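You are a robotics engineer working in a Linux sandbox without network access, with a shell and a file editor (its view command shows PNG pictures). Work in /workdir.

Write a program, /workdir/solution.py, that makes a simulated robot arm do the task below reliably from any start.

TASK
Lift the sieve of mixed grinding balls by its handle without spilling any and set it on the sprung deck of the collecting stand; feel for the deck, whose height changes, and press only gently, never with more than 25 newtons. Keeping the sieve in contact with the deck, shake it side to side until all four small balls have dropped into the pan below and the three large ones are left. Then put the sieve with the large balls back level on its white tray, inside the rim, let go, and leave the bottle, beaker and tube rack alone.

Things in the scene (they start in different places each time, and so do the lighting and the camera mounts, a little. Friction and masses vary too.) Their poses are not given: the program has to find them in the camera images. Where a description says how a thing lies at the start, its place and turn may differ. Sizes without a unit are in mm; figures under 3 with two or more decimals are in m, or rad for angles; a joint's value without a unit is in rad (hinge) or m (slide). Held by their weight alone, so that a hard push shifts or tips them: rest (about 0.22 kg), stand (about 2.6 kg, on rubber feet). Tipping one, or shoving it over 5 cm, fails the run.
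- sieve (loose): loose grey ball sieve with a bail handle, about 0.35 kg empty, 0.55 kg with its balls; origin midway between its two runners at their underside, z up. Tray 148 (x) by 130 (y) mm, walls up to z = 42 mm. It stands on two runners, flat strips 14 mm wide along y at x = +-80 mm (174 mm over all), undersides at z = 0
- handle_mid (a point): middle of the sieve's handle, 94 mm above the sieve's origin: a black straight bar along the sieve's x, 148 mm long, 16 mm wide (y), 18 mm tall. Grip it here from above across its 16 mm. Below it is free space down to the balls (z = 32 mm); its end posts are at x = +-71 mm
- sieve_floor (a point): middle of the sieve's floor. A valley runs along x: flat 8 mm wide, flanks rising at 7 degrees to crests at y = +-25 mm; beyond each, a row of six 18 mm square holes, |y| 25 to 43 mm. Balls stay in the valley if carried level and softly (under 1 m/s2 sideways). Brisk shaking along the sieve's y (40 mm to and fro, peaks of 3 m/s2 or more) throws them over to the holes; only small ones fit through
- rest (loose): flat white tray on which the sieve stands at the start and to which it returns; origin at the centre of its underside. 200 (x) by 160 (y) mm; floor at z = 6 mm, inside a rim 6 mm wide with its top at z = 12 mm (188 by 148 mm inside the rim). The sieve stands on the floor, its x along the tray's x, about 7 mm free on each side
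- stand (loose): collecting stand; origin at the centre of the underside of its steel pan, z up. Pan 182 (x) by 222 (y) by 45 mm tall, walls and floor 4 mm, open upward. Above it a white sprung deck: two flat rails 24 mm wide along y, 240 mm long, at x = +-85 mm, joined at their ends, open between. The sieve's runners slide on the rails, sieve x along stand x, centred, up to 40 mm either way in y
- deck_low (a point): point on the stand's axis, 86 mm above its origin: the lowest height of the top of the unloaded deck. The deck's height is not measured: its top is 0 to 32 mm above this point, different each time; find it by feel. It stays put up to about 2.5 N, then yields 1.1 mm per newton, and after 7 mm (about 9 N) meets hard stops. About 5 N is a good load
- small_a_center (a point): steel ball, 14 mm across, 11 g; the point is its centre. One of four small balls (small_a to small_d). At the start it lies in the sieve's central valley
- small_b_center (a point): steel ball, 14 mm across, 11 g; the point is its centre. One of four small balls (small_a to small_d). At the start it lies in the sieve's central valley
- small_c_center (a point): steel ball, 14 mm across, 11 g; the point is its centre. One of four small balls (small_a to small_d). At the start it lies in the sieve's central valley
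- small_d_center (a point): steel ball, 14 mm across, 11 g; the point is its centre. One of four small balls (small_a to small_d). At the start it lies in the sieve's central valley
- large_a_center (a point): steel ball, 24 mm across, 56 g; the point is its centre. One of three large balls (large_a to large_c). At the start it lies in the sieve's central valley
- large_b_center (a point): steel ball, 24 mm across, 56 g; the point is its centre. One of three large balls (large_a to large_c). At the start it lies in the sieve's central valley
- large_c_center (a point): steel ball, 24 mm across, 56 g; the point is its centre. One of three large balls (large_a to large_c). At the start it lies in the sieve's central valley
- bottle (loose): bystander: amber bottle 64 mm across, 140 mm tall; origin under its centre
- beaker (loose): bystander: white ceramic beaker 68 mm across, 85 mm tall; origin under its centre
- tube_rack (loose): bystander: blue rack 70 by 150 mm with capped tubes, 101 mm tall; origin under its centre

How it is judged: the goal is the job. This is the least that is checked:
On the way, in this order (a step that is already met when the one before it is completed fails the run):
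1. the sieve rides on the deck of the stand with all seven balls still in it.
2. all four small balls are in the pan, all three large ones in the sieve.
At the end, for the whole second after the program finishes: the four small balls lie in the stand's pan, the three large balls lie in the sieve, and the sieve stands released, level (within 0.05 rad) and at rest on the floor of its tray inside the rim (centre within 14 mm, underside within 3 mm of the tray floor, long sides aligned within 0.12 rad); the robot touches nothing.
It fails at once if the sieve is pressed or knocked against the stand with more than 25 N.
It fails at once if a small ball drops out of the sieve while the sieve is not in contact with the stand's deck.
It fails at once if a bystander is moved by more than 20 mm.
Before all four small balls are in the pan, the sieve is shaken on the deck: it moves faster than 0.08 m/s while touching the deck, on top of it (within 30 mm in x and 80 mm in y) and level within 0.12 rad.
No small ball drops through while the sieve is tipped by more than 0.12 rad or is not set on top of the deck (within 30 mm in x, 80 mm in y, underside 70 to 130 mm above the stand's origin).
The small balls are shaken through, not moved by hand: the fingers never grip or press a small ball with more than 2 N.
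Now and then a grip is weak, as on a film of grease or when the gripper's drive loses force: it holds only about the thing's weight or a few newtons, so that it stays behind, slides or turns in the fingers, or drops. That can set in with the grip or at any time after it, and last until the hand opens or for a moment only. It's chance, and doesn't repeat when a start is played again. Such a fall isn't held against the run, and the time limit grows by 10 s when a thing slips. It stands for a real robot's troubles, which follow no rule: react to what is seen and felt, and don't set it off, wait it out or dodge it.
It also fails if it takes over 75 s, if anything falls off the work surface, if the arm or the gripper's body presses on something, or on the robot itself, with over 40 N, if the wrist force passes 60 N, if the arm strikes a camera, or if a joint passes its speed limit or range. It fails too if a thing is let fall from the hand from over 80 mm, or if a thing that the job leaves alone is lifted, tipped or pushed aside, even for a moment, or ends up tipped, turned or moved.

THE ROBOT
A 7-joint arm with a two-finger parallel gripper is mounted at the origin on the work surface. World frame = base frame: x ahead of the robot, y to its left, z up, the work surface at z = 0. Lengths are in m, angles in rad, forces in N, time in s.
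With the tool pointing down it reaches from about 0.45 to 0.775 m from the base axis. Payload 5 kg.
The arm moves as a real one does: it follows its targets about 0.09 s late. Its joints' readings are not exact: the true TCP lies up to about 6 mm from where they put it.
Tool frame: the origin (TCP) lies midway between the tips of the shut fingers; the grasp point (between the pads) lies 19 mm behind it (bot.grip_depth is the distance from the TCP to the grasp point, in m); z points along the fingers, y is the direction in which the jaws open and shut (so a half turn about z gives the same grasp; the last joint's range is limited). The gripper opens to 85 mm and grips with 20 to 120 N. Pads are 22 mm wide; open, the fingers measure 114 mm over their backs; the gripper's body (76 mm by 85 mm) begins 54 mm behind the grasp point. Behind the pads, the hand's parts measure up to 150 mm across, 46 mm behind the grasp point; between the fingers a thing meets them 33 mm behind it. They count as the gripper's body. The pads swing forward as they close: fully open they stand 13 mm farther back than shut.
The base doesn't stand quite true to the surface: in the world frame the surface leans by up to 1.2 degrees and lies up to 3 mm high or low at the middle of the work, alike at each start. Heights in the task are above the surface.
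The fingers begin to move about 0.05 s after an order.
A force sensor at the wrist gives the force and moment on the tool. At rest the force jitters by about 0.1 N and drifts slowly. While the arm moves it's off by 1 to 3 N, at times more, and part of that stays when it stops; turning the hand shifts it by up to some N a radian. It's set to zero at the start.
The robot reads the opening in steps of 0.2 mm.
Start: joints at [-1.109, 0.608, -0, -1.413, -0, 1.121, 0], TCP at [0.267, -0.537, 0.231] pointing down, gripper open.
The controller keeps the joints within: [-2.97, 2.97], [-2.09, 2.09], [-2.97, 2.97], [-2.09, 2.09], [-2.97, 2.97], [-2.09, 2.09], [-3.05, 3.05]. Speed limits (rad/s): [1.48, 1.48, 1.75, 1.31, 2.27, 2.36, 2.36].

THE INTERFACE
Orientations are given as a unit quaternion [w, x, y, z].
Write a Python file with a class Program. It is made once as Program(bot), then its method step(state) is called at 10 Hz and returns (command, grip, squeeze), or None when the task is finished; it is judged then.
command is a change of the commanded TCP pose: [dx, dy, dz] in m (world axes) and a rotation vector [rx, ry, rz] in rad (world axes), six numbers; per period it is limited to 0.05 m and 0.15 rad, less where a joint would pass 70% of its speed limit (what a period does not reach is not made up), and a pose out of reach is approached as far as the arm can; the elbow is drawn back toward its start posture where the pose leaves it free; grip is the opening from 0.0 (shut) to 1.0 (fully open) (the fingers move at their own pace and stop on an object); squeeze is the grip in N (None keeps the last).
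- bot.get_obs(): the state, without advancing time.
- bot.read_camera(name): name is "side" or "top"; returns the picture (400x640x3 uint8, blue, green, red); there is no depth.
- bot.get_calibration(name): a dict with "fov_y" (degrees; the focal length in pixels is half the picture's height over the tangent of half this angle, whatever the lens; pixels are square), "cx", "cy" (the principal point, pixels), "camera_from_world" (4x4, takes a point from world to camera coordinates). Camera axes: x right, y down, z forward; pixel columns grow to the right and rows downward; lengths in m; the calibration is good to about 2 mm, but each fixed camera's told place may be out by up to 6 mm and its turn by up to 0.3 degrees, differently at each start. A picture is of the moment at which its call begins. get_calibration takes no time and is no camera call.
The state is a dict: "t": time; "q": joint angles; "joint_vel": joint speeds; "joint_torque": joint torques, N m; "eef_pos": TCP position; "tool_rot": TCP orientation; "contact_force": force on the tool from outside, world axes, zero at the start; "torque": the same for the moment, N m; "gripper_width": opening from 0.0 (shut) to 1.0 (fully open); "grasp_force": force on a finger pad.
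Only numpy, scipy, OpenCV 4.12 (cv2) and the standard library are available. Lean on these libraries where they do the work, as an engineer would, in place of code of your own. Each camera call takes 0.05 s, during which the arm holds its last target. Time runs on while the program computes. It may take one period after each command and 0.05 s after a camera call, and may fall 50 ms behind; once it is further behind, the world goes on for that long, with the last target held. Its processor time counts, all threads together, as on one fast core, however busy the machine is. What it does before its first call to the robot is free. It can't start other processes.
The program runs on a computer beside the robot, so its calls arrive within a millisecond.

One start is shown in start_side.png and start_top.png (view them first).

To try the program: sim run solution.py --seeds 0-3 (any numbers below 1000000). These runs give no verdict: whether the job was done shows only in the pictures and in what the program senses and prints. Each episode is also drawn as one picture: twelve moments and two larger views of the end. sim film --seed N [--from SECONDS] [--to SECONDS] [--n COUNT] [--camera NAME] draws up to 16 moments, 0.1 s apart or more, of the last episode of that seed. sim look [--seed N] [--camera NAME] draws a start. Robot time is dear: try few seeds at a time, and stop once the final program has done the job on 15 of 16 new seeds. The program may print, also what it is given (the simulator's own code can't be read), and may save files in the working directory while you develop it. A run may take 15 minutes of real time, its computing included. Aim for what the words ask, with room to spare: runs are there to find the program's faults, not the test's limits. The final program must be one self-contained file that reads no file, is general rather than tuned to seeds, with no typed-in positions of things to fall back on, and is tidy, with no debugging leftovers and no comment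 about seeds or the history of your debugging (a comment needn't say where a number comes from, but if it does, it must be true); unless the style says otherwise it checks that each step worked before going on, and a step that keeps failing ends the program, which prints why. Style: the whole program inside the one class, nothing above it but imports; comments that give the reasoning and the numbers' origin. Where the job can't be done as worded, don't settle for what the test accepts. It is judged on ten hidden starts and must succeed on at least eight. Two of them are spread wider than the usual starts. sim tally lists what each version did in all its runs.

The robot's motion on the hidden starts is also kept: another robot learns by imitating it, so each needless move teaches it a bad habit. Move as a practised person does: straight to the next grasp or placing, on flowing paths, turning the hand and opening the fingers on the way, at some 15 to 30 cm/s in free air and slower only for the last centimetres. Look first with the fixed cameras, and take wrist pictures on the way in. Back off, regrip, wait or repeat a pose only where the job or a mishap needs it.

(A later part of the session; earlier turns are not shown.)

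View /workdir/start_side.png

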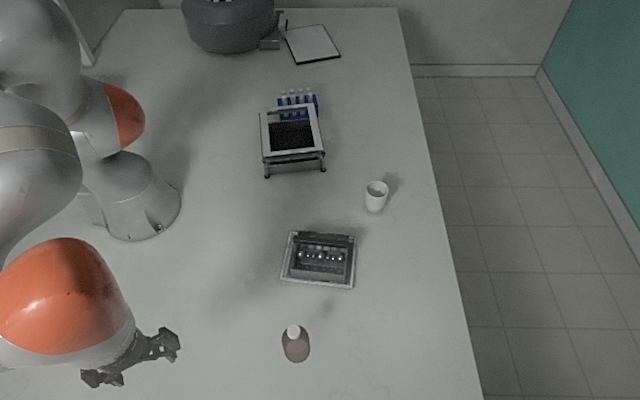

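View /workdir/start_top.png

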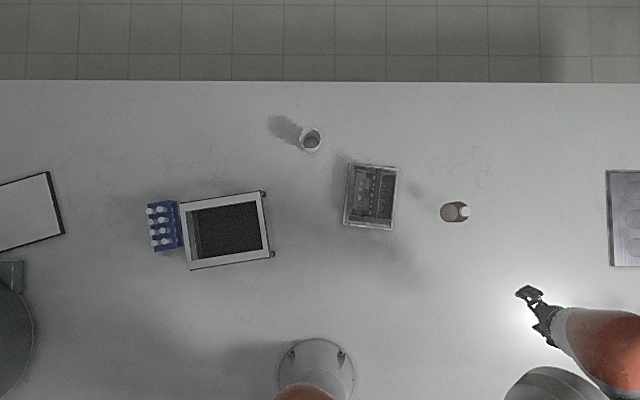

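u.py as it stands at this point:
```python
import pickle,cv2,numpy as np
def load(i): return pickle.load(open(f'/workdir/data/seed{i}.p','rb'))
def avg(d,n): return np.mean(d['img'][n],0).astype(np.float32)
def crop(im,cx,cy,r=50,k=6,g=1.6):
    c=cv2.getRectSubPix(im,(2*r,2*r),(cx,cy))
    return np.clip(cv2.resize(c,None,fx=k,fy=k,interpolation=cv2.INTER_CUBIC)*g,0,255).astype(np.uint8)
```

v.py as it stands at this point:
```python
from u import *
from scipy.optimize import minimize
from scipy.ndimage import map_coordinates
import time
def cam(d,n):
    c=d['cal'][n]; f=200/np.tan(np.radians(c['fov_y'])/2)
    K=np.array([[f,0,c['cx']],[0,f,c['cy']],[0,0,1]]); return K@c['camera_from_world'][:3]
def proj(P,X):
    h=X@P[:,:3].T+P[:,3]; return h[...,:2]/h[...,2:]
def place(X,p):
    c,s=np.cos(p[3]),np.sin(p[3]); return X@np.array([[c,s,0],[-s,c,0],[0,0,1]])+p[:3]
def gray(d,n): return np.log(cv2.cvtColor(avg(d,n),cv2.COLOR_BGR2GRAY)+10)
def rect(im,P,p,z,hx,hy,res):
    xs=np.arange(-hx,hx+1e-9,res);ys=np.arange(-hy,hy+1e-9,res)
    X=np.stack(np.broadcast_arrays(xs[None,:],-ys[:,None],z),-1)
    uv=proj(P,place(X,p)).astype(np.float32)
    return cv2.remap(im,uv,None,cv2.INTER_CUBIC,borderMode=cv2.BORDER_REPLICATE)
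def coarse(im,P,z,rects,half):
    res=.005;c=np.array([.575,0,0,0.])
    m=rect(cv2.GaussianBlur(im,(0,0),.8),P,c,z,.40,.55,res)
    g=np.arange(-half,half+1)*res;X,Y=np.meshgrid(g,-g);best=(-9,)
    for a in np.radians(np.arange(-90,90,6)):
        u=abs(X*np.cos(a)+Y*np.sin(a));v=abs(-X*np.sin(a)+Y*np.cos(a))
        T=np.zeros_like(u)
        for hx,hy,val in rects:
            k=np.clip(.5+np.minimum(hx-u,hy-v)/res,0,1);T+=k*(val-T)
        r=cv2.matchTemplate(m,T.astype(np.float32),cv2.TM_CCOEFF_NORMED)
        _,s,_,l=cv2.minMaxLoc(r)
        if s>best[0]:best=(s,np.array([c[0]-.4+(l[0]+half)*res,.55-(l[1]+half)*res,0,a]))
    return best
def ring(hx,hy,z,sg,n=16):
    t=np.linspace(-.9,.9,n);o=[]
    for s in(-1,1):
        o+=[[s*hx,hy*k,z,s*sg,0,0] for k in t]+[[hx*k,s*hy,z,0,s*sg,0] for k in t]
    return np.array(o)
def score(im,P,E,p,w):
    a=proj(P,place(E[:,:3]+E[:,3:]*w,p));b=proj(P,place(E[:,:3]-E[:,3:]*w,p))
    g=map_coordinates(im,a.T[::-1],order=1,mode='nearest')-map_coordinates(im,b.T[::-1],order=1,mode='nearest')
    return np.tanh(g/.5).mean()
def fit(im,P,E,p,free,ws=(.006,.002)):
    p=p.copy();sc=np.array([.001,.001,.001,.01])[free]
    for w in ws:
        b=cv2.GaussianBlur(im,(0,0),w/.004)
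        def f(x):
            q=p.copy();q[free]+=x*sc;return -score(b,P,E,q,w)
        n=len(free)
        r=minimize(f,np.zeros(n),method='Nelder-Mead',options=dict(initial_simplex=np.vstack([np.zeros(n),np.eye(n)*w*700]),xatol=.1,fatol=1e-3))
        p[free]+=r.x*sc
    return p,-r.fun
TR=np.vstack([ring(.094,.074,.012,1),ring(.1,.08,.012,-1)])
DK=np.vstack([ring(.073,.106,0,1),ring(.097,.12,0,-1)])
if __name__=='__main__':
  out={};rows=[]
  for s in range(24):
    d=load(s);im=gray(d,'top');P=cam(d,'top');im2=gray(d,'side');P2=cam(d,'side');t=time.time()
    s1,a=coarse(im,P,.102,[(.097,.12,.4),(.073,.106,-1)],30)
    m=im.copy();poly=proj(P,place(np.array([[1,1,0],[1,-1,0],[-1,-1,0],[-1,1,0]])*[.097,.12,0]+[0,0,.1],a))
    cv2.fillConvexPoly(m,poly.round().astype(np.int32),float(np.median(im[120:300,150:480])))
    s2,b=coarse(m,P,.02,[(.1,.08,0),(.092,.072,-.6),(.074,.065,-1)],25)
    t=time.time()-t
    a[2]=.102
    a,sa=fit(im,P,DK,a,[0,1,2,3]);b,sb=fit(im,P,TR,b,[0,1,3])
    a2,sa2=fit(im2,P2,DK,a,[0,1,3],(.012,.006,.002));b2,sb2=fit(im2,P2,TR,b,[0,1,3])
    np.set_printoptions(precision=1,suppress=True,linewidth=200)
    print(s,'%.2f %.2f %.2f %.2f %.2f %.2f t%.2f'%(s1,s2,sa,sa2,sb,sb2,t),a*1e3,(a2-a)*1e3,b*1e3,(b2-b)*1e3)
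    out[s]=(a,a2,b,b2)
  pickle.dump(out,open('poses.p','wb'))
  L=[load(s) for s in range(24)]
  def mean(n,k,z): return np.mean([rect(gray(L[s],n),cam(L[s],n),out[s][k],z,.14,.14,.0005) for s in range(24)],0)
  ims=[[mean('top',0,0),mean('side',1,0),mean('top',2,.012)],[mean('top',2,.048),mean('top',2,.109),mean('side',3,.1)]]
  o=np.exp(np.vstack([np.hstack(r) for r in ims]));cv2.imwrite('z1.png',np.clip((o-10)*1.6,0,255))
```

```bash
cd /workdir; python3 - <<'E'
from v import *
for s in (0,3,9,12,16):
    d=load(s);g=cv2.GaussianBlur(gray(d,'top'),(0,0),1.0,sigmaY=.8)
    e=np.diff(g,axis=0)[60:110];k=e.argmax(0).clip(1,48);x=np.arange(640)
    a,b,c=e[k-1,x],e[k,x],e[k+1,x];y=k+60+.5*(a-c)/(a-2*b+c)
    m=np.ones(640,bool)
    for _ in range(4):
        p=np.polyfit((x[m]-320)/320,y[m],2);m=abs(np.polyval(p,(x-320)/320)-y)<1.5
    print(s,p,m.sum())
E
cat > exp1.py <<'E'
import numpy as np, pickle, sys
sys.path.insert(0,'/workdir')
from scipy.spatial.transform import Rotation as R
E
sed -e '/^if __name__/,$d' -e 's/^from u import \*/import cv2/' -e '/^def gray/d' v.py >> exp1.py
cat >> exp1.py <<'E'
class Program:
    def __init__(s,bot):
        s.bot=bot;s.g=s.run();s.log=[];s.pics=[];s.grip=1.;s.tag=''
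    def step(s,st):
        s.st=st
        try: tgt=next(s.g)
        except StopIteration:
            pickle.dump(dict(log=s.log,pics=s.pics,cal=s.cal,a=s.a,b=s.b),open('run_%d.p'%int(s.a[1]*1e3),'wb'));return None
        d=tgt-s.cmd;s.cmd=tgt.copy();s.log.append((s.tag,st,tgt.copy(),s.grip))
        return [d[0],d[1],d[2],0,0,d[3]],s.grip,80
    def pic(s): s.pics.append((s.tag,s.bot.get_obs(),{n:s.bot.read_camera(n) for n in('side','top')}))
    def move(s,to,T):
        a=s.cmd.copy();n=round(T*10)
        for i in range(1,n+1):
            u=i/n;yield a+(to-a)*u**3*(10-15*u+6*u*u)
    def wait(s,n):
        for _ in range(n): yield s.cmd
    def run(s):
        s.cal={n:s.bot.get_calibration(n) for n in('top','side')}
        P=cam(dict(cal=s.cal),'top');im=np.log(cv2.cvtColor(s.bot.read_camera('top'),cv2.COLOR_BGR2GRAY).astype(np.float32)+10)
        s1,a=coarse(im,P,.102,[(.097,.12,.4),(.073,.106,-1)],30)
        m=im.copy();poly=proj(P,place(np.array([[1,1,0],[1,-1,0],[-1,-1,0],[-1,1,0]])*[.097,.12,0]+[0,0,.1],a))
        cv2.fillConvexPoly(m,poly.round().astype(np.int32),float(np.median(im[120:300,150:480])))
        s2,b=coarse(m,P,.02,[(.1,.08,0),(.092,.072,-.6),(.074,.065,-1)],25)
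        a[2]=.102
        a,sa=fit(im,P,DK,a,[0,1,2,3]);b,sb=fit(im,P,TR,b,[0,1,3]);s.a=a;s.b=b;print(a,b)
        M=R.from_quat(s.st['tool_rot'],scalar_first=True).as_matrix()
        s.cmd=np.r_[s.st['eef_pos'],np.arctan2(M[1,0],M[0,0])]
        Z=lambda z:np.array([0,0,z,0])
        s.tag='go';s.grip=.6
        yield from s.move(b+Z(.19),3.2);yield from s.move(b+Z(.081),1.2);yield from s.wait(3);s.pic()
        s.tag='close'
        for i in range(14):
            s.grip=max(.6-.04*i,0);yield s.cmd
        s.grip=0;yield from s.wait(5);s.pic();g=s.cmd.copy()
        s.tag='lift';yield from s.move(g+Z(.14),1.5);yield from s.wait(2);s.pic()
        s.tag='carry';up=np.r_[a[:2],.221,a[3]];yield from s.move(up,2.8);yield from s.wait(2);s.pic()
        s.tag='feel';yield from s.move(np.r_[a[:2],.075+a[2]+.018,a[3]],.8);F=[]
        for i in range(50):
            F.append(s.st['contact_force'][2])
            if i>3 and F[-1]-np.median(F[-8:-1])>2.3:break
            yield s.cmd-Z(.0012)
        s.tag='sit';yield from s.move(s.cmd-Z(.001),.2);yield from s.wait(4);s.pic();c=s.cmd.copy();ey=np.array([-np.sin(a[3]),np.cos(a[3]),0,0])
        for k in range(3):
            s.tag='shake'
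            for i in range(1,26): yield c+ey*.024*min(1,i/3,(25-i)/3)*np.sin(2*np.pi*i/5)
            s.tag='rest';yield from s.wait(5);s.pic();yield from s.wait(7);s.pic()
        s.tag='up';yield from s.move(up,.8);s.tag='back';yield from s.move(g+Z(.14),2.8);s.pic()
        s.tag='down';yield from s.move(g+Z(.008),1.5);F=[]
        for i in range(20):
            F.append(s.st['contact_force'][2])
            if i>3 and F[-1]-np.median(F[-8:-1])>2.3:break
            yield s.cmd-Z(.0008)
        yield from s.wait(3);s.tag='open';s.grip=.6;yield from s.wait(6);yield from s.move(g+Z(.1),1);s.pic()
E
cat > show.py <<'E'
import pickle,sys,numpy as np
np.set_printoptions(precision=2,suppress=True,linewidth=200)
d=pickle.load(open(sys.argv[1],'rb'))
for tag,st,c,g in d['log']:
    if len(sys.argv)>2 and tag not in sys.argv[2:]:continue
    print('%5.2f %-6s'%(st['t'],tag),'%6.1f %6.1f %6.1f |'%tuple(c[:3]*1e3),'%6.1f %6.1f %6.1f | F'%tuple(st['eef_pos']*1e3),'%5.1f %5.1f %5.1f | M'%tuple(st['contact_force']),'%5.2f %5.2f %5.2f'%tuple(st['torque']),'w%.1f/%.0f g%.0f'%(st['gripper_width']*85,g*85,st['grasp_force']))
E
sim run exp1.py --seeds 3; python3 show.py run_*.p
```

```text
0 [ 5.67921865e-02 -7.94944808e-01  8.72695996e+01] 640
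3 [-0.08354563  6.0067148  83.03214021] 640
9 [ 0.12799511 -7.22547111 91.30560661] 640
12 [1.41136385e-03 4.39593851e+00 8.90255185e+01] 640
16 [ 6.04501929e-02 -8.99277816e+00  9.40137277e+01] 640
seed 3: ran (35.75 s)
  peaks (forces smoothed over 0.04 s; joint_speed as a share of its limit): {'wrist_N': 9.96, 'joint_speed': 0.35}
  printed:
    [ 0.4558122   0.18928047  0.10832544 -0.16969276] [ 0.56943264 -0.24279445  0.          0.04303835]
seed 3 drawn, picture: /workdir/pics/film_25_3.png
1 run
 0.00 go      267.4 -537.1  231.3 |  267.3 -537.1  231.3 | F   0.0   0.0   0.0 | M -0.00 -0.01 -0.01 w85.1/51 g0
 0.15 go      268.0 -536.5  231.2 |  267.4 -537.1  231.3 | F  -0.0  -0.1  -0.1 | M -0.00  0.01  0.01 w79.6/51 g0
 0.25 go      269.5 -535.0  231.0 |  267.6 -536.9  231.3 | F  -0.4   0.1  -0.1 | M -0.01  0.01 -0.01 w65.9/51 g0
 0.35 go      272.2 -532.4  230.7 |  268.4 -536.1  231.2 | F  -0.1  -0.3  -0.4 | M -0.00  0.00  0.01 w51.8/51 g0
 0.45 go      276.3 -528.4  230.1 |  270.2 -534.4  230.9 | F  -0.6  -0.4  -0.5 | M -0.02  0.01 -0.01 w51.0/51 g0
 0.55 go      282.1 -522.8  229.3 |  273.2 -531.4  230.5 | F   0.2  -0.3   0.2 | M -0.02  0.01  0.01 w51.0/51 g0
 0.65 go      289.5 -515.6  228.3 |  277.7 -526.9  229.8 | F  -0.3  -0.4  -0.2 | M -0.02  0.03 -0.00 w51.0/51 g0
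 0.75 go      298.6 -506.7  227.0 |  283.9 -521.0  229.0 | F  -0.4  -0.2  -0.2 | M -0.01  0.02  0.01 w51.0/51 g0
 0.85 go      309.4 -496.2  225.6 |  291.7 -513.4  228.0 | F  -0.5   0.7  -0.8 | M -0.02  0.02  0.00 w51.0/51 g0
 0.95 go      321.7 -484.2  223.9 |  301.2 -504.2  226.7 | F  -0.2  -0.3  -0.4 | M -0.01  0.02  0.02 w51.0/51 g0
 1.05 go      335.5 -470.8  222.0 |  312.4 -493.4  225.2 | F  -0.4   0.2  -1.4 | M -0.00  0.02 -0.01 w51.0/51 g0
 1.15 go      350.5 -456.1  219.9 |  325.1 -481.0  223.4 | F  -0.8  -0.2  -0.6 | M -0.03  0.00 -0.00 w51.0/51 g0
 1.25 go      366.5 -440.5  217.8 |  339.1 -467.4  221.5 | F  -0.7  -0.6   0.0 | M -0.01  0.02 -0.01 w51.0/51 g0
 1.35 go      383.3 -424.1  215.5 |  354.4 -452.6  219.4 | F  -0.6  -0.8   0.8 | M -0.02  0.01 -0.00 w51.0/51 g0
 1.45 go      400.7 -407.2  213.1 |  370.6 -436.8  217.2 | F   0.7  -0.7   0.0 | M -0.00  0.01  0.00 w51.0/51 g0
 1.55 go      418.4 -390.0  210.7 |  387.5 -420.3  214.9 | F   0.1  -1.4  -0.5 | M  0.01  0.01 -0.00 w51.0/51 g0
 1.65 go      436.0 -372.8  208.2 |  405.0 -403.3  212.5 | F  -1.1  -0.2   0.1 | M  0.01 -0.00 -0.02 w51.0/51 g0
 1.75 go      453.4 -355.8  205.9 |  422.6 -386.2  210.1 | F   0.4  -0.9   0.6 | M -0.00 -0.01  0.01 w51.0/51 g0
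 1.85 go      470.3 -339.4  203.6 |  440.2 -369.0  207.7 | F  -0.3  -1.3   0.0 | M  0.01  0.01  0.01 w51.0/51 g0
 1.95 go      486.3 -323.8  201.4 |  457.4 -352.2  205.4 | F   0.4  -1.8  -0.2 | M -0.00  0.00 -0.02 w51.0/51 g0
 2.05 go      501.3 -309.2  199.3 |  474.0 -336.0  203.1 | F  -1.1   0.0  -0.4 | M  0.02 -0.00 -0.00 w51.0/51 g0
 2.15 go      515.1 -295.8  197.4 |  489.8 -320.6  200.9 | F  -0.7   0.1   0.3 | M  0.01  0.00 -0.00 w51.0/51 g0
 2.25 go      527.4 -283.8  195.8 |  504.5 -306.3  198.9 | F   0.4   0.1  -0.1 | M  0.01 -0.00  0.01 w51.0/51 g0
 2.35 go      538.2 -273.3  194.3 |  517.9 -293.2  197.1 | F   0.4   0.7  -0.4 | M  0.03  0.01 -0.00 w51.0/51 g0
 2.45 go      547.3 -264.4  193.0 |  529.8 -281.5  195.4 | F  -0.3  -0.3  -0.1 | M  0.01 -0.01  0.01 w51.0/51 g0
 2.55 go      554.7 -257.1  192.0 |  540.2 -271.4  194.0 | F  -0.7  -0.2   0.0 | M  0.02 -0.01 -0.00 w51.0/51 g0
 2.65 go      560.4 -251.6  191.2 |  548.9 -262.8  192.8 | F   0.5   0.3  -1.4 | M  0.00  0.01 -0.00 w51.0/51 g0
 2.75 go      564.6 -247.5  190.7 |  555.9 -256.0  191.8 | F   0.2   0.1  -0.5 | M  0.01 -0.01 -0.00 w51.0/51 g0
 2.85 go      567.3 -244.9  190.3 |  561.3 -250.7  191.1 | F   0.5   0.0  -0.2 | M  0.01 -0.01  0.01 w51.0/51 g0
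 2.95 go      568.8 -243.4  190.1 |  565.1 -247.0  190.6 | F  -0.4   0.2  -0.9 | M  0.01 -0.00 -0.02 w51.0/51 g0
 3.05 go      569.3 -242.9  190.0 |  567.5 -244.6  190.2 | F  -0.2  -0.1  -0.3 | M -0.02  0.01  0.01 w51.0/51 g0
 3.15 go      569.4 -242.8  190.0 |  568.8 -243.4  190.1 | F  -0.1  -0.2  -0.3 | M  0.02  0.01 -0.02 w51.0/51 g0
 3.25 go      569.4 -242.8  189.4 |  569.3 -242.9  190.0 | F  -0.0  -0.2  -0.5 | M -0.00 -0.00 -0.02 w51.0/51 g0
 3.35 go      569.4 -242.8  186.1 |  569.4 -242.8  189.8 | F  -0.3  -0.4  -0.3 | M -0.03  0.00 -0.02 w51.0/51 g0
 3.45 go      569.4 -242.8  178.7 |  569.5 -242.8  188.5 | F  -0.6  -0.4   0.1 | M  0.01  0.00 -0.00 w51.0/51 g0
 3.55 go      569.4 -242.8  167.1 |  569.5 -242.8  184.1 | F  -0.7   0.5   0.7 | M  0.01 -0.00  0.01 w51.0/51 g0
 3.65 go      569.4 -242.8  152.2 |  569.6 -242.8  175.7 | F  -0.0  -0.7   0.8 | M  0.01  0.01 -0.01 w51.0/51 g0
 3.75 go      569.4 -242.8  135.5 |  569.6 -242.9  163.4 | F  -0.4   0.3   0.4 | M  0.01 -0.00  0.00 w51.0/51 g0
 3.85 go      569.4 -242.8  118.8 |  569.6 -242.8  148.2 | F  -0.7  -0.5  -0.1 | M  0.02  0.00  0.00 w51.0/51 g0
 3.95 go      569.4 -242.8  103.9 |  569.5 -242.8  131.6 | F   0.1   0.2  -0.1 | M  0.01  0.02  0.01 w51.0/51 g0
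 4.05 go      569.4 -242.8   92.3 |  569.5 -242.8  115.5 | F  -0.7  -0.4  -0.1 | M -0.00  0.02  0.01 w51.0/51 g0
 4.15 go      569.4 -242.8   84.9 |  569.4 -242.8  101.5 | F   0.2  -0.3  -1.2 | M  0.00  0.01 -0.01 w51.0/51 g0
 4.25 go      569.4 -242.8   81.6 |  569.3 -242.7   90.9 | F  -0.1  -0.1  -0.9 | M  0.01  0.01  0.01 w51.0/51 g0
 4.35 go      569.4 -242.8   81.0 |  569.3 -242.7   84.4 | F  -0.8  -0.6  -1.2 | M  0.00  0.02 -0.02 w51.0/51 g0
 4.45 go      569.4 -242.8   81.0 |  569.3 -242.7   81.6 | F  -0.6  -0.2  -0.3 | M -0.00 -0.00 -0.00 w51.0/51 g0
 4.55 go      569.4 -242.8   81.0 |  569.4 -242.8   81.0 | F  -0.5  -0.2  -0.1 | M -0.00  0.01 -0.00 w51.0/51 g0
 4.65 go      569.4 -242.8   81.0 |  569.4 -242.8   81.0 | F  -0.5  -0.2   0.1 | M -0.01  0.00 -0.01 w51.0/51 g0
 4.75 close   569.4 -242.8   81.0 |  569.4 -242.8   81.0 | F  -0.4  -0.3   0.1 | M -0.01  0.00 -0.01 w51.0/51 g0
 4.95 close   569.4 -242.8   81.0 |  569.4 -242.8   81.0 | F  -0.8  -0.1   0.2 | M  0.01  0.01  0.01 w51.0/48 g0
 5.05 close   569.4 -242.8   81.0 |  569.4 -242.8   81.0 | F  -0.5  -0.1  -0.1 | M  0.01 -0.01 -0.00 w47.7/44 g0
 5.15 close   569.4 -242.8   81.0 |  569.4 -242.8   81.0 | F  -0.5  -0.1  -0.4 | M  0.01  0.01 -0.01 w44.5/41 g0
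 5.25 close   569.4 -242.8   81.0 |  569.4 -242.8   81.0 | F  -0.7  -0.0  -0.2 | M  0.01  0.01 -0.00 w41.0/37 g0
 5.35 close   569.4 -242.8   81.0 |  569.4 -242.8   81.0 | F  -0.3   0.0  -0.3 | M  0.00  0.01  0.01 w37.5/34 g0
 5.45 close   569.4 -242.8   81.0 |  569.4 -242.8   81.0 | F  -0.4   0.0   0.1 | M -0.00  0.00 -0.00 w34.3/31 g0
 5.55 close   569.4 -242.8   81.0 |  569.4 -242.8   81.0 | F  -0.4  -0.3  -0.2 | M  0.00  0.01  0.00 w30.8/27 g0
 5.65 close   569.4 -242.8   81.0 |  569.4 -242.8   81.0 | F  -0.3  -0.0  -0.1 | M  0.00  0.02 -0.02 w27.3/24 g0
 5.75 close   569.4 -242.8   81.0 |  569.4 -242.8   81.0 | F  -0.4   0.0  -0.1 | M -0.02  0.00  0.01 w24.1/20 g0
 5.85 close   569.4 -242.8   81.0 |  569.4 -242.7   81.0 | F  -0.6   0.6  -0.3 | M  0.17  0.03 -0.02 w20.6/17 g1
 5.95 close   569.4 -242.8   81.0 |  569.5 -242.7   81.0 | F  -0.6   1.8   1.4 | M  0.40  0.03 -0.01 w17.1/14 g1
 6.05 close   569.4 -242.8   81.0 |  569.6 -242.7   81.2 | F  -0.9   1.9   3.5 | M  0.35  0.05 -0.10 w15.1/10 g68
 6.15 close   569.4 -242.8   81.0 |  569.6 -242.7   81.2 | F  -1.0   1.9   5.3 | M  0.27  0.10 -0.12 w14.9/7 g78
 6.25 close   569.4 -242.8   81.0 |  569.6 -242.7   81.2 | F  -1.3   1.4   5.7 | M  0.27  0.12 -0.11 w14.9/0 g78
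 6.35 close   569.4 -242.8   81.0 |  569.6 -242.7   81.2 | F  -1.0   2.0   5.3 | M  0.28  0.12 -0.11 w14.9/0 g78
 6.45 close   569.4 -242.8   81.0 |  569.6 -242.7   81.2 | F  -1.2   1.7   5.7 | M  0.30  0.12 -0.11 w14.9/0 g78
 6.55 close   569.4 -242.8   81.0 |  569.6 -242.7   81.2 | F  -1.0   1.7   5.3 | M  0.32  0.13 -0.11 w14.9/0 g78
 6.65 close   569.4 -242.8   81.0 |  569.6 -242.7   81.2 | F  -0.9   1.7   5.6 | M  0.31  0.12 -0.11 w14.9/0 g78
 6.75 lift    569.4 -242.8   81.4 |  569.6 -242.7   81.2 | F  -0.8   2.0   5.4 | M  0.30  0.11 -0.12 w14.9/0 g78
 6.95 lift    569.4 -242.8   83.7 |  569.5 -242.7   81.2 | F   0.0   1.2  -0.4 | M  0.14 -0.11 -0.08 w14.9/0 g78
 7.05 lift    569.4 -242.8   89.1 |  569.3 -242.7   81.9 | F  -0.4   0.0  -5.5 | M  0.01 -0.00 -0.01 w14.9/0 g78
 7.15 lift    569.4 -242.8   98.1 |  569.2 -242.7   85.0 | F   0.3   0.0  -6.6 | M -0.01  0.00  0.01 w14.9/0 g78
 7.25 lift    569.4 -242.8  110.4 |  569.2 -242.7   91.2 | F  -0.1  -0.3  -6.2 | M -0.00  0.00 -0.01 w14.9/0 g78
 7.35 lift    569.4 -242.8  125.4 |  569.2 -242.7  100.9 | F  -0.6  -0.2  -6.2 | M -0.01 -0.01 -0.00 w14.9/0 g78
 7.45 lift    569.4 -242.8  142.3 |  569.2 -242.7  113.8 | F  -0.5   0.2  -5.7 | M -0.01  0.00 -0.02 w14.9/0 g78
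 7.55 lift    569.4 -242.8  159.7 |  569.3 -242.7  129.2 | F   0.0  -0.5  -6.6 | M -0.01 -0.01 -0.02 w14.9/0 g78
 7.65 lift    569.4 -242.8  176.6 |  569.3 -242.8  146.1 | F  -0.4  -0.5  -5.2 | M -0.02 -0.01  0.01 w14.9/0 g78
 7.75 lift    569.4 -242.8  191.6 |  569.4 -242.8  163.4 | F  -0.5   0.0  -5.5 | M -0.02 -0.00 -0.01 w14.9/0 g78
 7.85 lift    569.4 -242.8  203.9 |  569.4 -242.8  179.7 | F  -0.6  -1.2  -4.7 | M -0.00 -0.02  0.02 w14.9/0 g78
 7.95 lift    569.4 -242.8  212.9 |  569.4 -242.8  194.1 | F  -0.6   0.1  -4.5 | M -0.00 -0.01 -0.03 w14.9/0 g78
 8.05 lift    569.4 -242.8  218.3 |  569.4 -242.8  205.5 | F  -0.1  -0.6  -4.7 | M -0.01 -0.03  0.01 w14.9/0 g78
 8.15 lift    569.4 -242.8  220.6 |  569.4 -242.8  213.7 | F  -0.1  -0.2  -4.9 | M -0.01 -0.02 -0.00 w14.9/0 g78
 8.25 lift    569.4 -242.8  221.0 |  569.4 -242.8  218.4 | F  -0.3   0.1  -5.1 | M  0.00 -0.01 -0.01 w14.9/0 g78
 8.35 lift    569.4 -242.8  221.0 |  569.4 -242.8  220.4 | F  -0.0  -0.3  -5.1 | M -0.02 -0.02  0.03 w14.9/0 g78
 8.45 lift    569.4 -242.8  221.0 |  569.3 -242.8  220.8 | F  -0.3  -0.3  -5.5 | M -0.01 -0.02 -0.03 w14.9/0 g78
 8.55 carry   569.4 -242.6  221.0 |  569.3 -242.7  220.8 | F  -0.4  -0.6  -5.7 | M  0.01 -0.01  0.01 w14.9/0 g78
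 8.75 carry   569.1 -241.4  221.0 |  569.3 -242.7  220.8 | F  -0.2  -0.3  -5.6 | M -0.02 -0.02 -0.01 w14.9/0 g78
 8.85 carry   568.3 -238.3  221.0 |  569.1 -242.2  220.8 | F  -0.3  -0.5  -5.6 | M -0.03 -0.02 -0.00 w14.9/0 g78
 8.95 carry   566.8 -232.7  221.0 |  568.7 -240.5  220.8 | F  -0.2  -0.5  -5.3 | M -0.04 -0.04 -0.00 w14.9/0 g78
 9.05 carry   564.6 -224.3  221.0 |  567.7 -236.8  220.7 | F  -0.2  -0.1  -5.9 | M -0.05 -0.03  0.02 w14.9/0 g78
 9.15 carry   561.5 -212.8  221.0 |  566.1 -230.5  220.8 | F   0.0  -1.2  -5.4 | M -0.07 -0.00 -0.00 w14.9/0 g78
 9.25 carry   557.7 -198.1  221.0 |  563.7 -221.4  220.8 | F  -0.4  -0.8  -5.0 | M -0.09 -0.03  0.00 w14.9/0 g78
 9.35 carry   553.0 -180.3  221.0 |  560.5 -209.1  220.8 | F  -0.6  -0.7  -5.2 | M -0.04 -0.01 -0.00 w14.9/0 g78
 9.45 carry   547.6 -159.6  221.0 |  556.5 -193.6  220.8 | F  -0.7  -1.5  -4.8 | M -0.08 -0.01 -0.03 w14.9/0 g78
 9.55 carry   541.4 -136.3  221.0 |  551.7 -175.2  220.8 | F  -0.3  -1.5  -5.0 | M -0.06 -0.01  0.01 w14.9/0 g78
 9.65 carry   534.8 -110.9  221.0 |  546.1 -153.9  220.8 | F  -0.5  -1.1  -5.4 | M -0.03 -0.02 -0.01 w14.9/0 g78
 9.75 carry   527.6  -83.8  221.0 |  539.9 -130.2  220.8 | F   0.8  -0.5  -4.9 | M -0.05 -0.02 -0.02 w14.9/0 g78
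 9.85 carry   520.2  -55.6  221.0 |  533.2 -104.4  220.9 | F   0.3  -1.2  -4.9 | M -0.03 -0.01  0.01 w14.9/0 g78
 9.95 carry   512.6  -26.8  221.0 |  526.1  -77.0  220.9 | F   0.3  -0.7  -5.1 | M -0.03 -0.03  0.00 w14.9/0 g78
10.05 carry   505.0    2.1  221.0 |  518.6  -48.7  220.9 | F   0.1   0.3  -6.2 | M -0.02 -0.02 -0.03 w14.9/0 g78
10.15 carry   497.6   30.3  221.0 |  511.1  -19.9  220.9 | F  -0.3  -0.2  -5.8 | M -0.00 -0.03  0.01 w14.9/0 g78
10.25 carry   490.5   57.4  221.0 |  503.5    8.7  220.9 | F   0.1  -0.7  -5.6 | M  0.03 -0.02 -0.01 w14.9/0 g78
10.35 carry   483.8   82.8  221.0 |  496.2   36.6  220.9 | F  -0.6  -0.1  -5.8 | M  0.02  0.00 -0.02 w14.9/0 g78
10.45 carry   477.7  106.1  221.0 |  489.1   63.3  220.9 | F  -1.1  -0.1  -5.9 | M  0.03 -0.01  0.01 w14.9/0 g78
10.55 carry   472.3  126.8  221.0 |  482.6   88.1  220.9 | F  -0.5   0.6  -5.1 | M  0.04  0.02 -0.01 w14.9/0 g78
10.65 carry   467.6  144.6  221.0 |  476.5  110.7  220.9 | F  -1.5   0.3  -6.8 | M  0.02  0.00  0.01 w14.9/0 g78
10.75 carry   463.7  159.3  221.0 |  471.2  130.7  220.9 | F   0.1   0.9  -6.2 | M  0.06  0.00 -0.00 w14.9/0 g78
10.85 carry   460.7  170.8  221.0 |  466.7  147.7  220.9 | F   0.4   0.9  -5.9 | M  0.04  0.01 -0.03 w14.9/0 g78
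10.95 carry   458.5  179.2  221.0 |  463.0  161.7  220.8 | F  -0.3   0.6  -6.0 | M  0.04  0.00  0.01 w14.9/0 g78
11.05 carry   457.0  184.8  221.0 |  460.1  172.5  220.8 | F  -0.7   0.6  -5.0 | M  0.02  0.01  0.01 w14.9/0 g78
11.15 carry   456.2  187.9  221.0 |  458.1  180.2  220.8 | F  -0.1  -0.2  -5.6 | M  0.03 -0.00 -0.01 w14.9/0 g78
11.25 carry   455.9  189.1  221.0 |  456.7  185.3  220.8 | F  -0.8   0.6  -5.6 | M  0.03 -0.02 -0.01 w14.9/0 g78
11.35 carry   455.8  189.3  221.0 |  456.0  188.0  220.8 | F  -0.5   0.5  -5.5 | M  0.04  0.02  0.01 w14.9/0 g78
11.45 carry   455.8  189.3  221.0 |  455.7  189.0  220.8 | F  -0.6   0.4  -5.6 | M  0.01 -0.03 -0.02 w14.9/0 g78
11.55 carry   455.8  189.3  221.0 |  455.7  189.2  220.8 | F  -0.4  -0.3  -5.8 | M  0.00 -0.02 -0.01 w14.9/0 g78
11.65 feel    455.8  189.3  220.7 |  455.7  189.2  220.8 | F  -0.6  -0.1  -5.6 | M -0.01 -0.02  0.00 w14.9/0 g78
11.85 feel    455.8  189.3  219.0 |  455.7  189.2  220.7 | F  -0.4  -0.3  -5.7 | M -0.02 -0.01 -0.02 w14.9/0 g78
11.95 feel    455.8  189.3  215.6 |  455.7  189.2  220.0 | F   0.2   0.1  -5.6 | M  0.01 -0.01  0.02 w14.9/0 g78
12.05 feel    455.8  189.3  211.2 |  455.7  189.2  217.9 | F  -0.4  -0.4  -5.3 | M  0.01 -0.02 -0.00 w14.9/0 g78
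12.15 feel    455.8  189.3  206.7 |  455.7  189.2  214.3 | F  -0.3  -0.3  -5.0 | M -0.00 -0.03  0.01 w14.9/0 g78
12.25 feel    455.8  189.3  203.4 |  455.7  189.2  210.0 | F  -0.1  -0.3  -4.9 | M -0.02 -0.04  0.01 w14.9/0 g78
12.35 feel    455.8  189.3  201.6 |  455.7  189.2  205.9 | F  -0.2   0.0  -5.4 | M -0.02 -0.03 -0.01 w14.9/0 g78
12.45 feel    455.8  189.3  201.3 |  455.6  189.2  202.9 | F  -0.2  -0.4  -5.6 | M -0.01 -0.02 -0.00 w14.9/0 g78
12.55 feel    455.8  189.3  200.1 |  455.6  189.2  201.5 | F  -0.6  -0.1  -5.6 | M  0.00 -0.03  0.02 w14.9/0 g78
12.65 feel    455.8  189.3  198.9 |  455.7  189.2  200.8 | F  -0.3  -0.2  -5.4 | M -0.01 -0.02 -0.01 w14.9/0 g78
12.75 feel    455.8  189.3  197.7 |  455.7  189.2  199.7 | F  -0.3  -0.6  -5.4 | M -0.03 -0.03  0.00 w14.9/0 g78
12.85 feel    455.8  189.3  196.5 |  455.7  189.2  198.5 | F  -0.4  -0.2  -5.5 | M -0.02 -0.02  0.01 w14.9/0 g78
12.95 feel    455.8  189.3  195.3 |  455.7  189.2  197.3 | F   0.1   0.0  -5.8 | M -0.01 -0.03 -0.03 w14.9/0 g78
13.05 feel    455.8  189.3  194.1 |  455.7  189.2  196.1 | F  -0.2  -0.0  -5.5 | M -0.01 -0.01  0.00 w14.9/0 g78
13.15 feel    455.8  189.3  192.9 |  455.7  189.2  194.9 | F  -0.1  -0.2  -5.5 | M -0.03 -0.03  0.00 w14.9/0 g78
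< truncated lines 140-210 >
...F   0.1  -2.3   0.4 | M -0.48  0.08  0.01 w14.7/0 g91
20.65 shake   454.2  180.0  184.7 |  458.8  207.3  184.7 | F   0.6   4.1  -0.4 | M  0.15 -0.13 -0.01 w14.7/0 g91
20.75 shake   454.5  181.8  184.7 |  457.1  196.8  184.7 | F   0.0   3.5  -0.0 | M  0.48 -0.05 -0.04 w14.7/0 g91
20.85 shake   455.8  189.3  184.7 |  454.7  182.3  184.7 | F  -0.3  -3.0  -0.0 | M -0.12  0.01 -0.00 w14.7/0 g91
20.95 rest    455.8  189.3  184.7 |  455.0  183.9  184.8 | F  -0.1  -3.0   0.2 | M -0.53  0.09  0.03 w14.7/0 g91
21.05 rest    455.8  189.3  184.7 |  455.7  188.6  184.7 | F  -0.3  -0.5  -0.3 | M -0.37  0.07  0.00 w14.7/0 g91
21.15 rest    455.8  189.3  184.7 |  455.8  189.1  184.7 | F  -0.4  -1.8  -0.2 | M -0.42  0.06  0.03 w14.7/0 g91
21.25 rest    455.8  189.3  184.7 |  455.8  189.2  184.7 | F  -0.4  -2.0  -0.1 | M -0.43  0.04  0.04 w14.7/0 g91
21.35 rest    455.8  189.3  184.7 |  455.8  189.2  184.7 | F  -0.7  -1.8  -0.2 | M -0.42  0.06  0.04 w14.7/0 g91
21.45 rest    455.8  189.3  184.7 |  455.8  189.2  184.7 | F  -0.5  -1.8   0.0 | M -0.44  0.06  0.07 w14.7/0 g91
21.65 rest    455.8  189.3  184.7 |  455.8  189.2  184.7 | F  -0.6  -2.0  -0.3 | M -0.42  0.05  0.03 w14.7/0 g91
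21.75 rest    455.8  189.3  184.7 |  455.8  189.2  184.7 | F  -0.6  -1.7   0.1 | M -0.42  0.04  0.06 w14.7/0 g91
21.85 rest    455.8  189.3  184.7 |  455.8  189.2  184.7 | F  -0.3  -1.9  -0.1 | M -0.43  0.05  0.05 w14.7/0 g91
21.95 rest    455.8  189.3  184.7 |  455.8  189.2  184.7 | F  -0.5  -1.8  -0.0 | M -0.41  0.07  0.02 w14.7/0 g91
22.05 rest    455.8  189.3  184.7 |  455.8  189.2  184.7 | F  -0.5  -1.8  -0.1 | M -0.44  0.05  0.05 w14.7/0 g91
22.15 rest    455.8  189.3  184.7 |  455.8  189.2  184.7 | F  -0.4  -1.8  -0.1 | M -0.43  0.04  0.04 w14.7/0 g91
22.25 shake   457.1  196.8  184.7 |  455.8  189.2  184.7 | F  -0.4  -1.5  -0.3 | M -0.42  0.06  0.06 w14.7/0 g91
22.45 shake   457.4  198.5  184.7 |  456.2  191.5  184.7 | F  -1.1  -3.2   0.2 | M -0.52  0.09  0.01 w14.7/0 g91
22.55 shake   453.4  175.4  184.7 |  457.0  196.6  184.7 | F  -0.1  -1.2  -0.1 | M -0.41  0.08 -0.00 w14.7/0 g91
22.65 shake   452.0  166.8  184.7 |  456.2  191.3  184.7 | F   1.2   6.0   1.1 | M  0.64 -0.07 -0.03 w14.7/0 g91
22.75 shake   455.8  189.3  184.7 |  453.4  174.5  184.7 | F   0.8  -0.4  -0.1 | M  0.01 -0.00  0.01 w14.7/0 g91
22.85 shake   459.7  211.8  184.7 |  453.5  174.3  184.8 | F  -0.6  -7.4  -0.3 | M -0.84  0.11  0.01 w14.7/0 g91
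22.95 shake   458.2  203.2  184.7 |  457.0  194.3  184.8 | F  -0.3  -2.6   1.1 | M -0.48  0.10  0.03 w14.7/0 g91
23.05 shake   453.4  175.4  184.7 |  458.8  207.3  184.7 | F   1.0   3.9  -0.3 | M  0.15 -0.13  0.01 w14.7/0 g91
23.15 shake   452.0  166.8  184.7 |  456.9  195.3  184.7 | F   1.7   4.9  -0.2 | M  0.56 -0.07 -0.01 w14.7/0 g91
23.25 shake   455.8  189.3  184.7 |  453.5  174.9  184.7 | F  -0.1  -1.3  -0.3 | M -0.07  0.02 -0.00 w14.7/0 g91
23.35 shake   459.7  211.8  184.7 |  453.5  174.3  184.8 | F  -0.8  -7.8  -0.1 | M -0.85  0.13  0.01 w14.7/0 g91
23.45 shake   458.2  203.2  184.7 |  457.0  194.3  184.8 | F  -0.0  -1.1  -0.4 | M -0.48  0.07  0.02 w14.7/0 g91
23.55 shake   453.4  175.4  184.7 |  458.8  207.3  184.7 | F   1.1   4.3  -0.5 | M  0.14 -0.14 -0.01 w14.7/0 g91
23.65 shake   452.0  166.8  184.7 |  456.9  195.3  184.7 | F   1.4   5.3   0.4 | M  0.54 -0.08 -0.03 w14.7/0 g91
23.75 shake   455.8  189.3  184.7 |  453.5  174.9  184.7 | F  -0.0  -1.8  -0.3 | M -0.06  0.01 -0.03 w14.7/0 g91
23.85 shake   459.7  211.8  184.7 |  453.5  174.3  184.8 | F  -1.2  -6.9  -0.6 | M -0.87  0.13  0.01 w14.7/0 g91
23.95 shake   458.2  203.2  184.7 |  457.0  194.3  184.8 | F  -0.3  -1.4   0.3 | M -0.51  0.08 -0.01 w14.7/0 g91
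24.05 shake   453.4  175.4  184.7 |  458.8  207.3  184.7 | F   1.4   4.2  -0.2 | M  0.15 -0.14  0.00 w14.7/0 g91
24.15 shake   452.0  166.8  184.7 |  456.9  195.3  184.7 | F   0.3   4.8  -0.1 | M  0.53 -0.07 -0.05 w14.7/0 g91
24.25 shake   455.8  189.3  184.7 |  453.5  174.9  184.7 | F   0.3  -1.0  -0.3 | M -0.05  0.00 -0.00 w14.7/0 g91
24.35 shake   459.7  211.8  184.7 |  453.5  174.3  184.8 | F  -0.6  -7.0  -0.6 | M -0.87  0.12  0.02 w14.7/0 g91
24.45 shake   458.2  203.2  184.7 |  457.0  194.3  184.8 | F  -0.3  -2.9  -0.1 | M -0.50  0.08  0.03 w14.7/0 g91
24.55 shake   454.2  180.0  184.7 |  458.8  207.3  184.7 | F   0.8   4.1  -0.6 | M  0.14 -0.14  0.00 w14.7/0 g91
24.65 shake   454.5  181.8  184.7 |  457.1  196.8  184.7 | F   1.5   4.2   0.1 | M  0.47 -0.07 -0.01 w14.7/0 g91
24.75 shake   455.8  189.3  184.7 |  454.7  182.3  184.7 | F  -0.3  -2.8  -0.2 | M -0.13  0.02 -0.02 w14.7/0 g91
24.85 rest    455.8  189.3  184.7 |  455.0  183.9  184.8 | F  -0.7  -2.9  -0.4 | M -0.54  0.09  0.04 w14.7/0 g91
24.95 rest    455.8  189.3  184.7 |  455.7  188.6  184.7 | F  -0.1  -0.3   0.1 | M -0.37  0.06  0.00 w14.7/0 g91
25.05 rest    455.8  189.3  184.7 |  455.8  189.1  184.7 | F  -0.4  -1.2  -0.2 | M -0.41  0.07  0.01 w14.7/0 g91
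25.15 rest    455.8  189.3  184.7 |  455.8  189.2  184.7 | F  -0.1  -1.0   0.0 | M -0.42  0.05  0.02 w14.7/0 g91
25.25 rest    455.8  189.3  184.7 |  455.8  189.2  184.7 | F   0.0  -1.1  -0.2 | M -0.43  0.05  0.07 w14.7/0 g91
25.35 rest    455.8  189.3  184.7 |  455.8  189.2  184.7 | F  -0.2  -1.4  -0.3 | M -0.43  0.05  0.04 w14.7/0 g91
25.55 rest    455.8  189.3  184.7 |  455.8  189.2  184.7 | F  -0.4  -1.3  -0.1 | M -0.41  0.06  0.06 w14.7/0 g91
25.65 rest    455.8  189.3  184.7 |  455.8  189.2  184.7 | F  -0.3  -1.3  -0.1 | M -0.43  0.04  0.04 w14.7/0 g91
25.75 rest    455.8  189.3  184.7 |  455.8  189.2  184.7 | F  -0.2  -1.2  -0.4 | M -0.40  0.04  0.07 w14.7/0 g91
25.85 rest    455.8  189.3  184.7 |  455.8  189.2  184.7 | F  -0.3  -1.4  -0.1 | M -0.41  0.06  0.06 w14.7/0 g91
25.95 rest    455.8  189.3  184.7 |  455.8  189.2  184.7 | F  -0.3  -1.0  -0.3 | M -0.43  0.04  0.05 w14.7/0 g91
26.05 rest    455.8  189.3  184.7 |  455.8  189.2  184.7 | F  -0.3  -1.4  -0.2 | M -0.43  0.05  0.06 w14.7/0 g91
26.15 up      455.8  189.3  185.3 |  455.8  189.2  184.7 | F  -0.2  -1.1  -0.3 | M -0.42  0.01  0.07 w14.7/0 g91
26.35 up      455.8  189.3  188.5 |  455.8  189.2  184.9 | F  -0.2  -1.0  -0.6 | M -0.40  0.02  0.04 w14.7/0 g91
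26.45 up      455.8  189.3  194.7 |  455.8  189.2  186.2 | F   0.6  -0.4  -2.3 | M -0.28 -0.07  0.04 w14.7/0 g90
26.55 up      455.8  189.3  202.9 |  455.7  189.2  190.1 | F  -0.4  -0.3  -5.4 | M  0.04 -0.03  0.01 w14.7/0 g90
26.65 up      455.8  189.3  211.0 |  455.7  189.2  196.6 | F  -0.5  -0.3  -5.7 | M  0.05 -0.06  0.02 w14.7/0 g90
26.75 up      455.8  189.3  217.2 |  455.7  189.2  204.6 | F   0.1  -0.1  -5.1 | M  0.05 -0.05 -0.02 w14.7/0 g90
26.85 up      455.8  189.3  220.4 |  455.8  189.3  212.2 | F   0.2   0.0  -4.8 | M  0.04 -0.06 -0.01 w14.7/0 g90
26.95 up      455.8  189.3  221.0 |  455.8  189.3  217.6 | F   0.2   0.1  -4.8 | M  0.06 -0.04  0.02 w14.7/0 g90
27.05 back    455.9  189.1  221.0 |  455.8  189.3  220.2 | F   0.0  -0.1  -4.5 | M  0.04 -0.04 -0.01 w14.7/0 g90
27.15 back    456.2  187.9  221.0 |  455.8  189.2  220.8 | F  -0.2  -0.2  -5.1 | M  0.03 -0.03 -0.02 w14.7/0 g90
27.25 back    457.0  184.8  221.0 |  455.9  188.7  220.9 | F  -0.3   0.2  -5.3 | M  0.06 -0.00  0.02 w14.7/0 g90
27.35 back    458.5  179.2  221.0 |  456.3  187.0  220.9 | F  -0.5   0.4  -4.7 | M  0.06 -0.02 -0.01 w14.7/0 g90
27.45 back    460.7  170.8  221.0 |  457.3  183.3  220.9 | F  -0.5   0.8  -5.4 | M  0.07 -0.02 -0.02 w14.7/0 g90
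27.55 back    463.7  159.3  221.0 |  458.9  177.0  220.9 | F  -0.5   0.8  -6.0 | M  0.11 -0.03 -0.00 w14.7/0 g90
27.65 back    467.6  144.6  221.0 |  461.4  167.9  220.9 | F  -0.4  -0.0  -5.2 | M  0.10 -0.03 -0.00 w14.7/0 g90
27.75 back    472.3  126.8  221.0 |  464.6  155.6  220.9 | F  -1.0   0.3  -4.5 | M  0.12 -0.03 -0.02 w14.7/0 g90
27.85 back    477.7  106.1  221.0 |  468.7  140.2  220.9 | F  -0.0   0.6  -4.9 | M  0.08 -0.05  0.00 w14.7/0 g90
27.95 back    483.8   82.8  221.0 |  473.6  121.8  220.9 | F  -0.0   0.3  -5.8 | M  0.11 -0.03  0.01 w14.7/0 g90
28.05 back    490.5   57.4  221.0 |  479.2  100.6  220.9 | F  -0.5   0.4  -4.8 | M  0.10 -0.04 -0.00 w14.7/0 g90
28.15 back    497.6   30.3  221.0 |  485.5   76.9  220.9 | F   0.7   0.4  -6.1 | M  0.08 -0.03  0.01 w14.7/0 g90
28.25 back    505.0    2.1  221.0 |  492.3   51.2  220.9 | F   0.1  -0.4  -6.0 | M  0.09 -0.04  0.01 w14.7/0 g90
28.35 back    512.6  -26.8  221.0 |  499.5   23.9  220.9 | F  -0.8   0.2  -3.8 | M  0.07 -0.05 -0.01 w14.7/0 g90
28.45 back    520.2  -55.6  221.0 |  507.0   -4.5  220.8 | F   0.4   0.9  -5.2 | M  0.06 -0.05  0.01 w14.7/0 g90
28.55 back    527.6  -83.8  221.0 |  514.6  -33.2  220.9 | F   0.2   0.2  -5.5 | M  0.05 -0.04  0.00 w14.7/0 g90
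28.65 back    534.8 -110.9  221.0 |  522.1  -61.9  220.9 | F  -0.3  -0.9  -5.8 | M  0.03 -0.05 -0.02 w14.7/0 g90
28.75 back    541.4 -136.3  221.0 |  529.4  -89.8  220.9 | F   1.0   0.1  -4.9 | M  0.05 -0.04  0.02 w14.7/0 g90
28.85 back    547.6 -159.6  221.0 |  536.4 -116.5  220.9 | F  -0.6  -0.8  -4.9 | M  0.01 -0.04  0.01 w14.7/0 g90
28.95 back    553.0 -180.3  221.0 |  542.9 -141.4  220.9 | F  -0.0  -1.6  -5.3 | M  0.02 -0.04 -0.01 w14.7/0 g90
29.05 back    557.7 -198.1  221.0 |  548.8 -164.0  220.9 | F  -0.2  -0.3  -5.3 | M  0.04 -0.04  0.01 w14.7/0 g90
29.15 back    561.5 -212.8  221.0 |  554.0 -184.1  220.8 | F  -0.2  -0.3  -5.4 | M -0.00 -0.05  0.02 w14.7/0 g90
29.25 back    564.6 -224.3  221.0 |  558.5 -201.2  220.8 | F  -0.2   0.3  -4.3 | M  0.00 -0.05 -0.02 w14.7/0 g90
29.35 back    566.8 -232.7  221.0 |  562.1 -215.2  220.9 | F   0.5  -1.1  -4.6 | M  0.01 -0.05  0.00 w14.7/0 g90
29.45 back    568.3 -238.3  221.0 |  564.9 -226.0  220.8 | F   0.3  -0.4  -4.5 | M  0.01 -0.04  0.03 w14.7/0 g90
29.55 back    569.1 -241.4  221.0 |  566.9 -233.8  220.8 | F  -0.4  -0.8  -5.1 | M -0.00 -0.04 -0.01 w14.7/0 g90
29.65 back    569.4 -242.6  221.0 |  568.2 -238.8  220.8 | F  -0.1  -0.6  -5.5 | M  0.02 -0.04 -0.01 w14.7/0 g90
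29.75 back    569.4 -242.8  221.0 |  568.9 -241.5  220.8 | F   0.4  -0.3  -5.0 | M  0.04 -0.02 -0.01 w14.7/0 g90
29.85 down    569.4 -242.8  220.6 |  569.2 -242.5  220.8 | F  -0.1  -0.0  -4.8 | M  0.03 -0.04  0.00 w14.7/0 g90
30.05 down    569.4 -242.8  218.5 |  569.3 -242.8  220.7 | F  -0.2  -0.1  -4.6 | M  0.06 -0.03 -0.00 w14.7/0 g90
30.15 down    569.4 -242.8  213.4 |  569.4 -242.8  219.8 | F  -0.5  -0.1  -4.5 | M  0.05 -0.04 -0.01 w14.7/0 g90
30.25 down    569.4 -242.8  204.9 |  569.4 -242.8  216.9 | F  -0.5  -0.2  -4.2 | M  0.04 -0.03  0.00 w14.7/0 g90
30.35 down    569.4 -242.8  193.3 |  569.4 -242.8  211.0 | F  -0.5  -0.5  -3.8 | M  0.05 -0.04 -0.02 w14.7/0 g90
30.45 down    569.4 -242.8  179.1 |  569.4 -242.8  201.8 | F   0.4  -0.8  -4.4 | M  0.05 -0.04  0.04 w14.7/0 g90
30.55 down    569.4 -242.8  163.2 |  569.4 -242.8  189.6 | F   0.4  -0.7  -4.6 | M  0.05 -0.05  0.01 w14.7/0 g90
30.65 down    569.4 -242.8  146.8 |  569.4 -242.8  175.1 | F   0.1  -1.0  -3.9 | M  0.04 -0.03 -0.01 w14.7/0 g90
30.75 down    569.4 -242.8  130.9 |  569.4 -242.8  159.2 | F   0.1  -0.6  -4.6 | M  0.04 -0.03 -0.00 w14.7/0 g90
30.85 down    569.4 -242.8  116.7 |  569.4 -242.8  143.0 | F  -0.1   0.2  -4.6 | M  0.08 -0.02  0.01 w14.7/0 g90
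30.95 down    569.4 -242.8  105.1 |  569.3 -242.8  127.6 | F  -0.4  -0.0  -4.9 | M  0.07 -0.03  0.02 w14.7/0 g90
31.05 down    569.4 -242.8   96.6 |  569.3 -242.7  114.1 | F   0.3  -0.7  -4.9 | M  0.06 -0.03 -0.04 w14.7/0 g90
31.15 down    569.4 -242.8   91.5 |  569.2 -242.7  103.2 | F  -0.1  -0.3  -5.2 | M  0.04 -0.03 -0.01 w14.7/0 g90
31.25 down    569.4 -242.8   89.4 |  569.2 -242.7   95.5 | F  -0.8   0.4  -5.5 | M  0.08 -0.01  0.00 w14.7/0 g90
31.35 down    569.4 -242.8   89.0 |  569.2 -242.7   91.1 | F  -0.5  -0.2  -5.6 | M  0.05 -0.01  0.00 w14.7/0 g90
31.45 down    569.4 -242.8   88.2 |  569.2 -242.7   89.2 | F   0.1  -0.3  -5.0 | M  0.06 -0.04 -0.01 w14.7/0 g90
31.55 down    569.4 -242.8   87.4 |  569.3 -242.7   88.6 | F  -0.0   0.4  -4.8 | M  0.06 -0.04 -0.02 w14.7/0 g90
31.65 down    569.4 -242.8   86.6 |  569.3 -242.7   87.8 | F  -0.5  -0.0  -4.6 | M  0.06 -0.02  0.02 w14.7/0 g90
31.75 down    569.4 -242.8   85.8 |  569.3 -242.7   87.0 | F   0.0  -0.4  -4.8 | M  0.04 -0.02  0.01 w14.7/0 g90
31.85 down    569.4 -242.8   85.0 |  569.3 -242.7   86.2 | F  -0.2  -0.3  -5.0 | M  0.04 -0.03 -0.01 w14.7/0 g90
31.95 down    569.4 -242.8   84.2 |  569.3 -242.7   85.4 | F   0.2  -0.1  -4.8 | M  0.05 -0.03 -0.02 w14.7/0 g90
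32.05 down    569.4 -242.8   83.4 |  569.3 -242.7   84.6 | F  -0.0   0.3  -5.0 | M  0.06 -0.04 -0.00 w14.7/0 g90
32.15 down    569.4 -242.8   82.6 |  569.3 -242.7   83.8 | F  -0.4   0.0  -4.9 | M  0.05 -0.04  0.01 w14.7/0 g90
32.25 down    569.4 -242.8   81.8 |  569.3 -242.7   83.0 | F  -0.3  -0.1  -5.1 | M  0.06 -0.01  0.03 w14.7/0 g90
32.35 down    569.4 -242.8   81.0 |  569.3 -242.7   82.2 | F  -0.6  -0.2  -4.9 | M  0.02 -0.01 -0.03 w14.7/0 g90
32.45 down    569.4 -242.8   81.0 |  569.3 -242.7   81.4 | F  -0.6   0.6  -1.7 | M  0.14  0.05 -0.01 w14.7/0 g90
32.55 down    569.4 -242.8   81.0 |  569.4 -242.7   81.3 | F  -3.4   1.6   8.9 | M  0.29  0.58  0.01 w14.7/0 g92
32.65 down    569.4 -242.8   81.0 |  569.4 -242.8   81.3 | F  -3.6   1.6   9.1 | M  0.29  0.60  0.00 w14.7/0 g92
32.75 open    569.4 -242.8   81.0 |  569.4 -242.8   81.3 | F  -3.6   1.8   9.0 | M  0.29  0.59 -0.01 w14.7/51 g92
32.85 open    569.4 -242.8   81.0 |  569.4 -242.8   81.1 | F  -0.7  -0.2  -0.5 | M -0.00  0.01  0.03 w20.6/51 g0
32.95 open    569.4 -242.8   81.0 |  569.4 -242.8   81.0 | F  -0.2  -0.2  -0.0 | M -0.01 -0.01  0.00 w35.5/51 g0
33.05 open    569.4 -242.8   81.0 |  569.4 -242.8   81.0 | F  -0.3  -0.3  -0.1 | M -0.00  0.00  0.01 w50.0/51 g0
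33.15 open    569.4 -242.8   81.0 |  569.4 -242.8   81.0 | F  -0.3  -0.4  -0.3 | M  0.01 -0.00 -0.01 w51.0/51 g0
33.25 open    569.4 -242.8   81.0 |  569.4 -242.8   81.0 | F  -0.3  -0.0  -0.3 | M  0.01  0.01 -0.03 w51.0/51 g0
33.35 open    569.4 -242.8   81.9 |  569.4 -242.8   81.0 | F  -0.2  -0.4  -0.3 | M  0.01  0.01 -0.01 w51.0/51 g0
33.45 open    569.4 -242.8   86.8 |  569.4 -242.8   81.3 | F  -0.1  -0.4  -0.4 | M -0.01  0.01  0.01 w51.0/51 g0
33.55 open    569.4 -242.8   97.3 |  569.3 -242.7   83.3 | F   0.1  -0.6  -0.5 | M  0.01  0.00  0.00 w51.0/51 g0
33.65 open    569.4 -242.8  112.7 |  569.3 -242.7   89.6 | F   0.2   0.5  -1.0 | M  0.01  0.02 -0.02 w51.0/51 g0
33.75 open    569.4 -242.8  131.0 |  569.3 -242.8  101.2 | F   0.5  -0.4  -1.1 | M  0.00  0.00 -0.01 w51.0/51 g0
33.85 open    569.4 -242.8  149.3 |  569.4 -242.8  117.2 | F  -0.7   1.4  -1.2 | M  0.00 -0.00 -0.00 w51.0/51 g0
33.95 open    569.4 -242.8  164.7 |  569.5 -242.8  135.2 | F  -0.2  -0.4  -1.1 | M -0.00 -0.02  0.01 w51.0/51 g0
34.05 open    569.4 -242.8  175.2 |  569.6 -242.9  152.6 | F   0.5  -0.1   0.3 | M -0.00  0.01  0.02 w51.0/51 g0
34.15 open    569.4 -242.8  180.1 |  569.6 -242.9  166.8 | F  -0.2  -0.5  -0.1 | M -0.00 -0.01 -0.00 w51.0/51 g0
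34.25 open    569.4 -242.8  181.0 |  569.6 -242.9  175.9 | F   0.1   0.1   0.3 | M  0.01 -0.00  0.01 w51.0/51 g0
```

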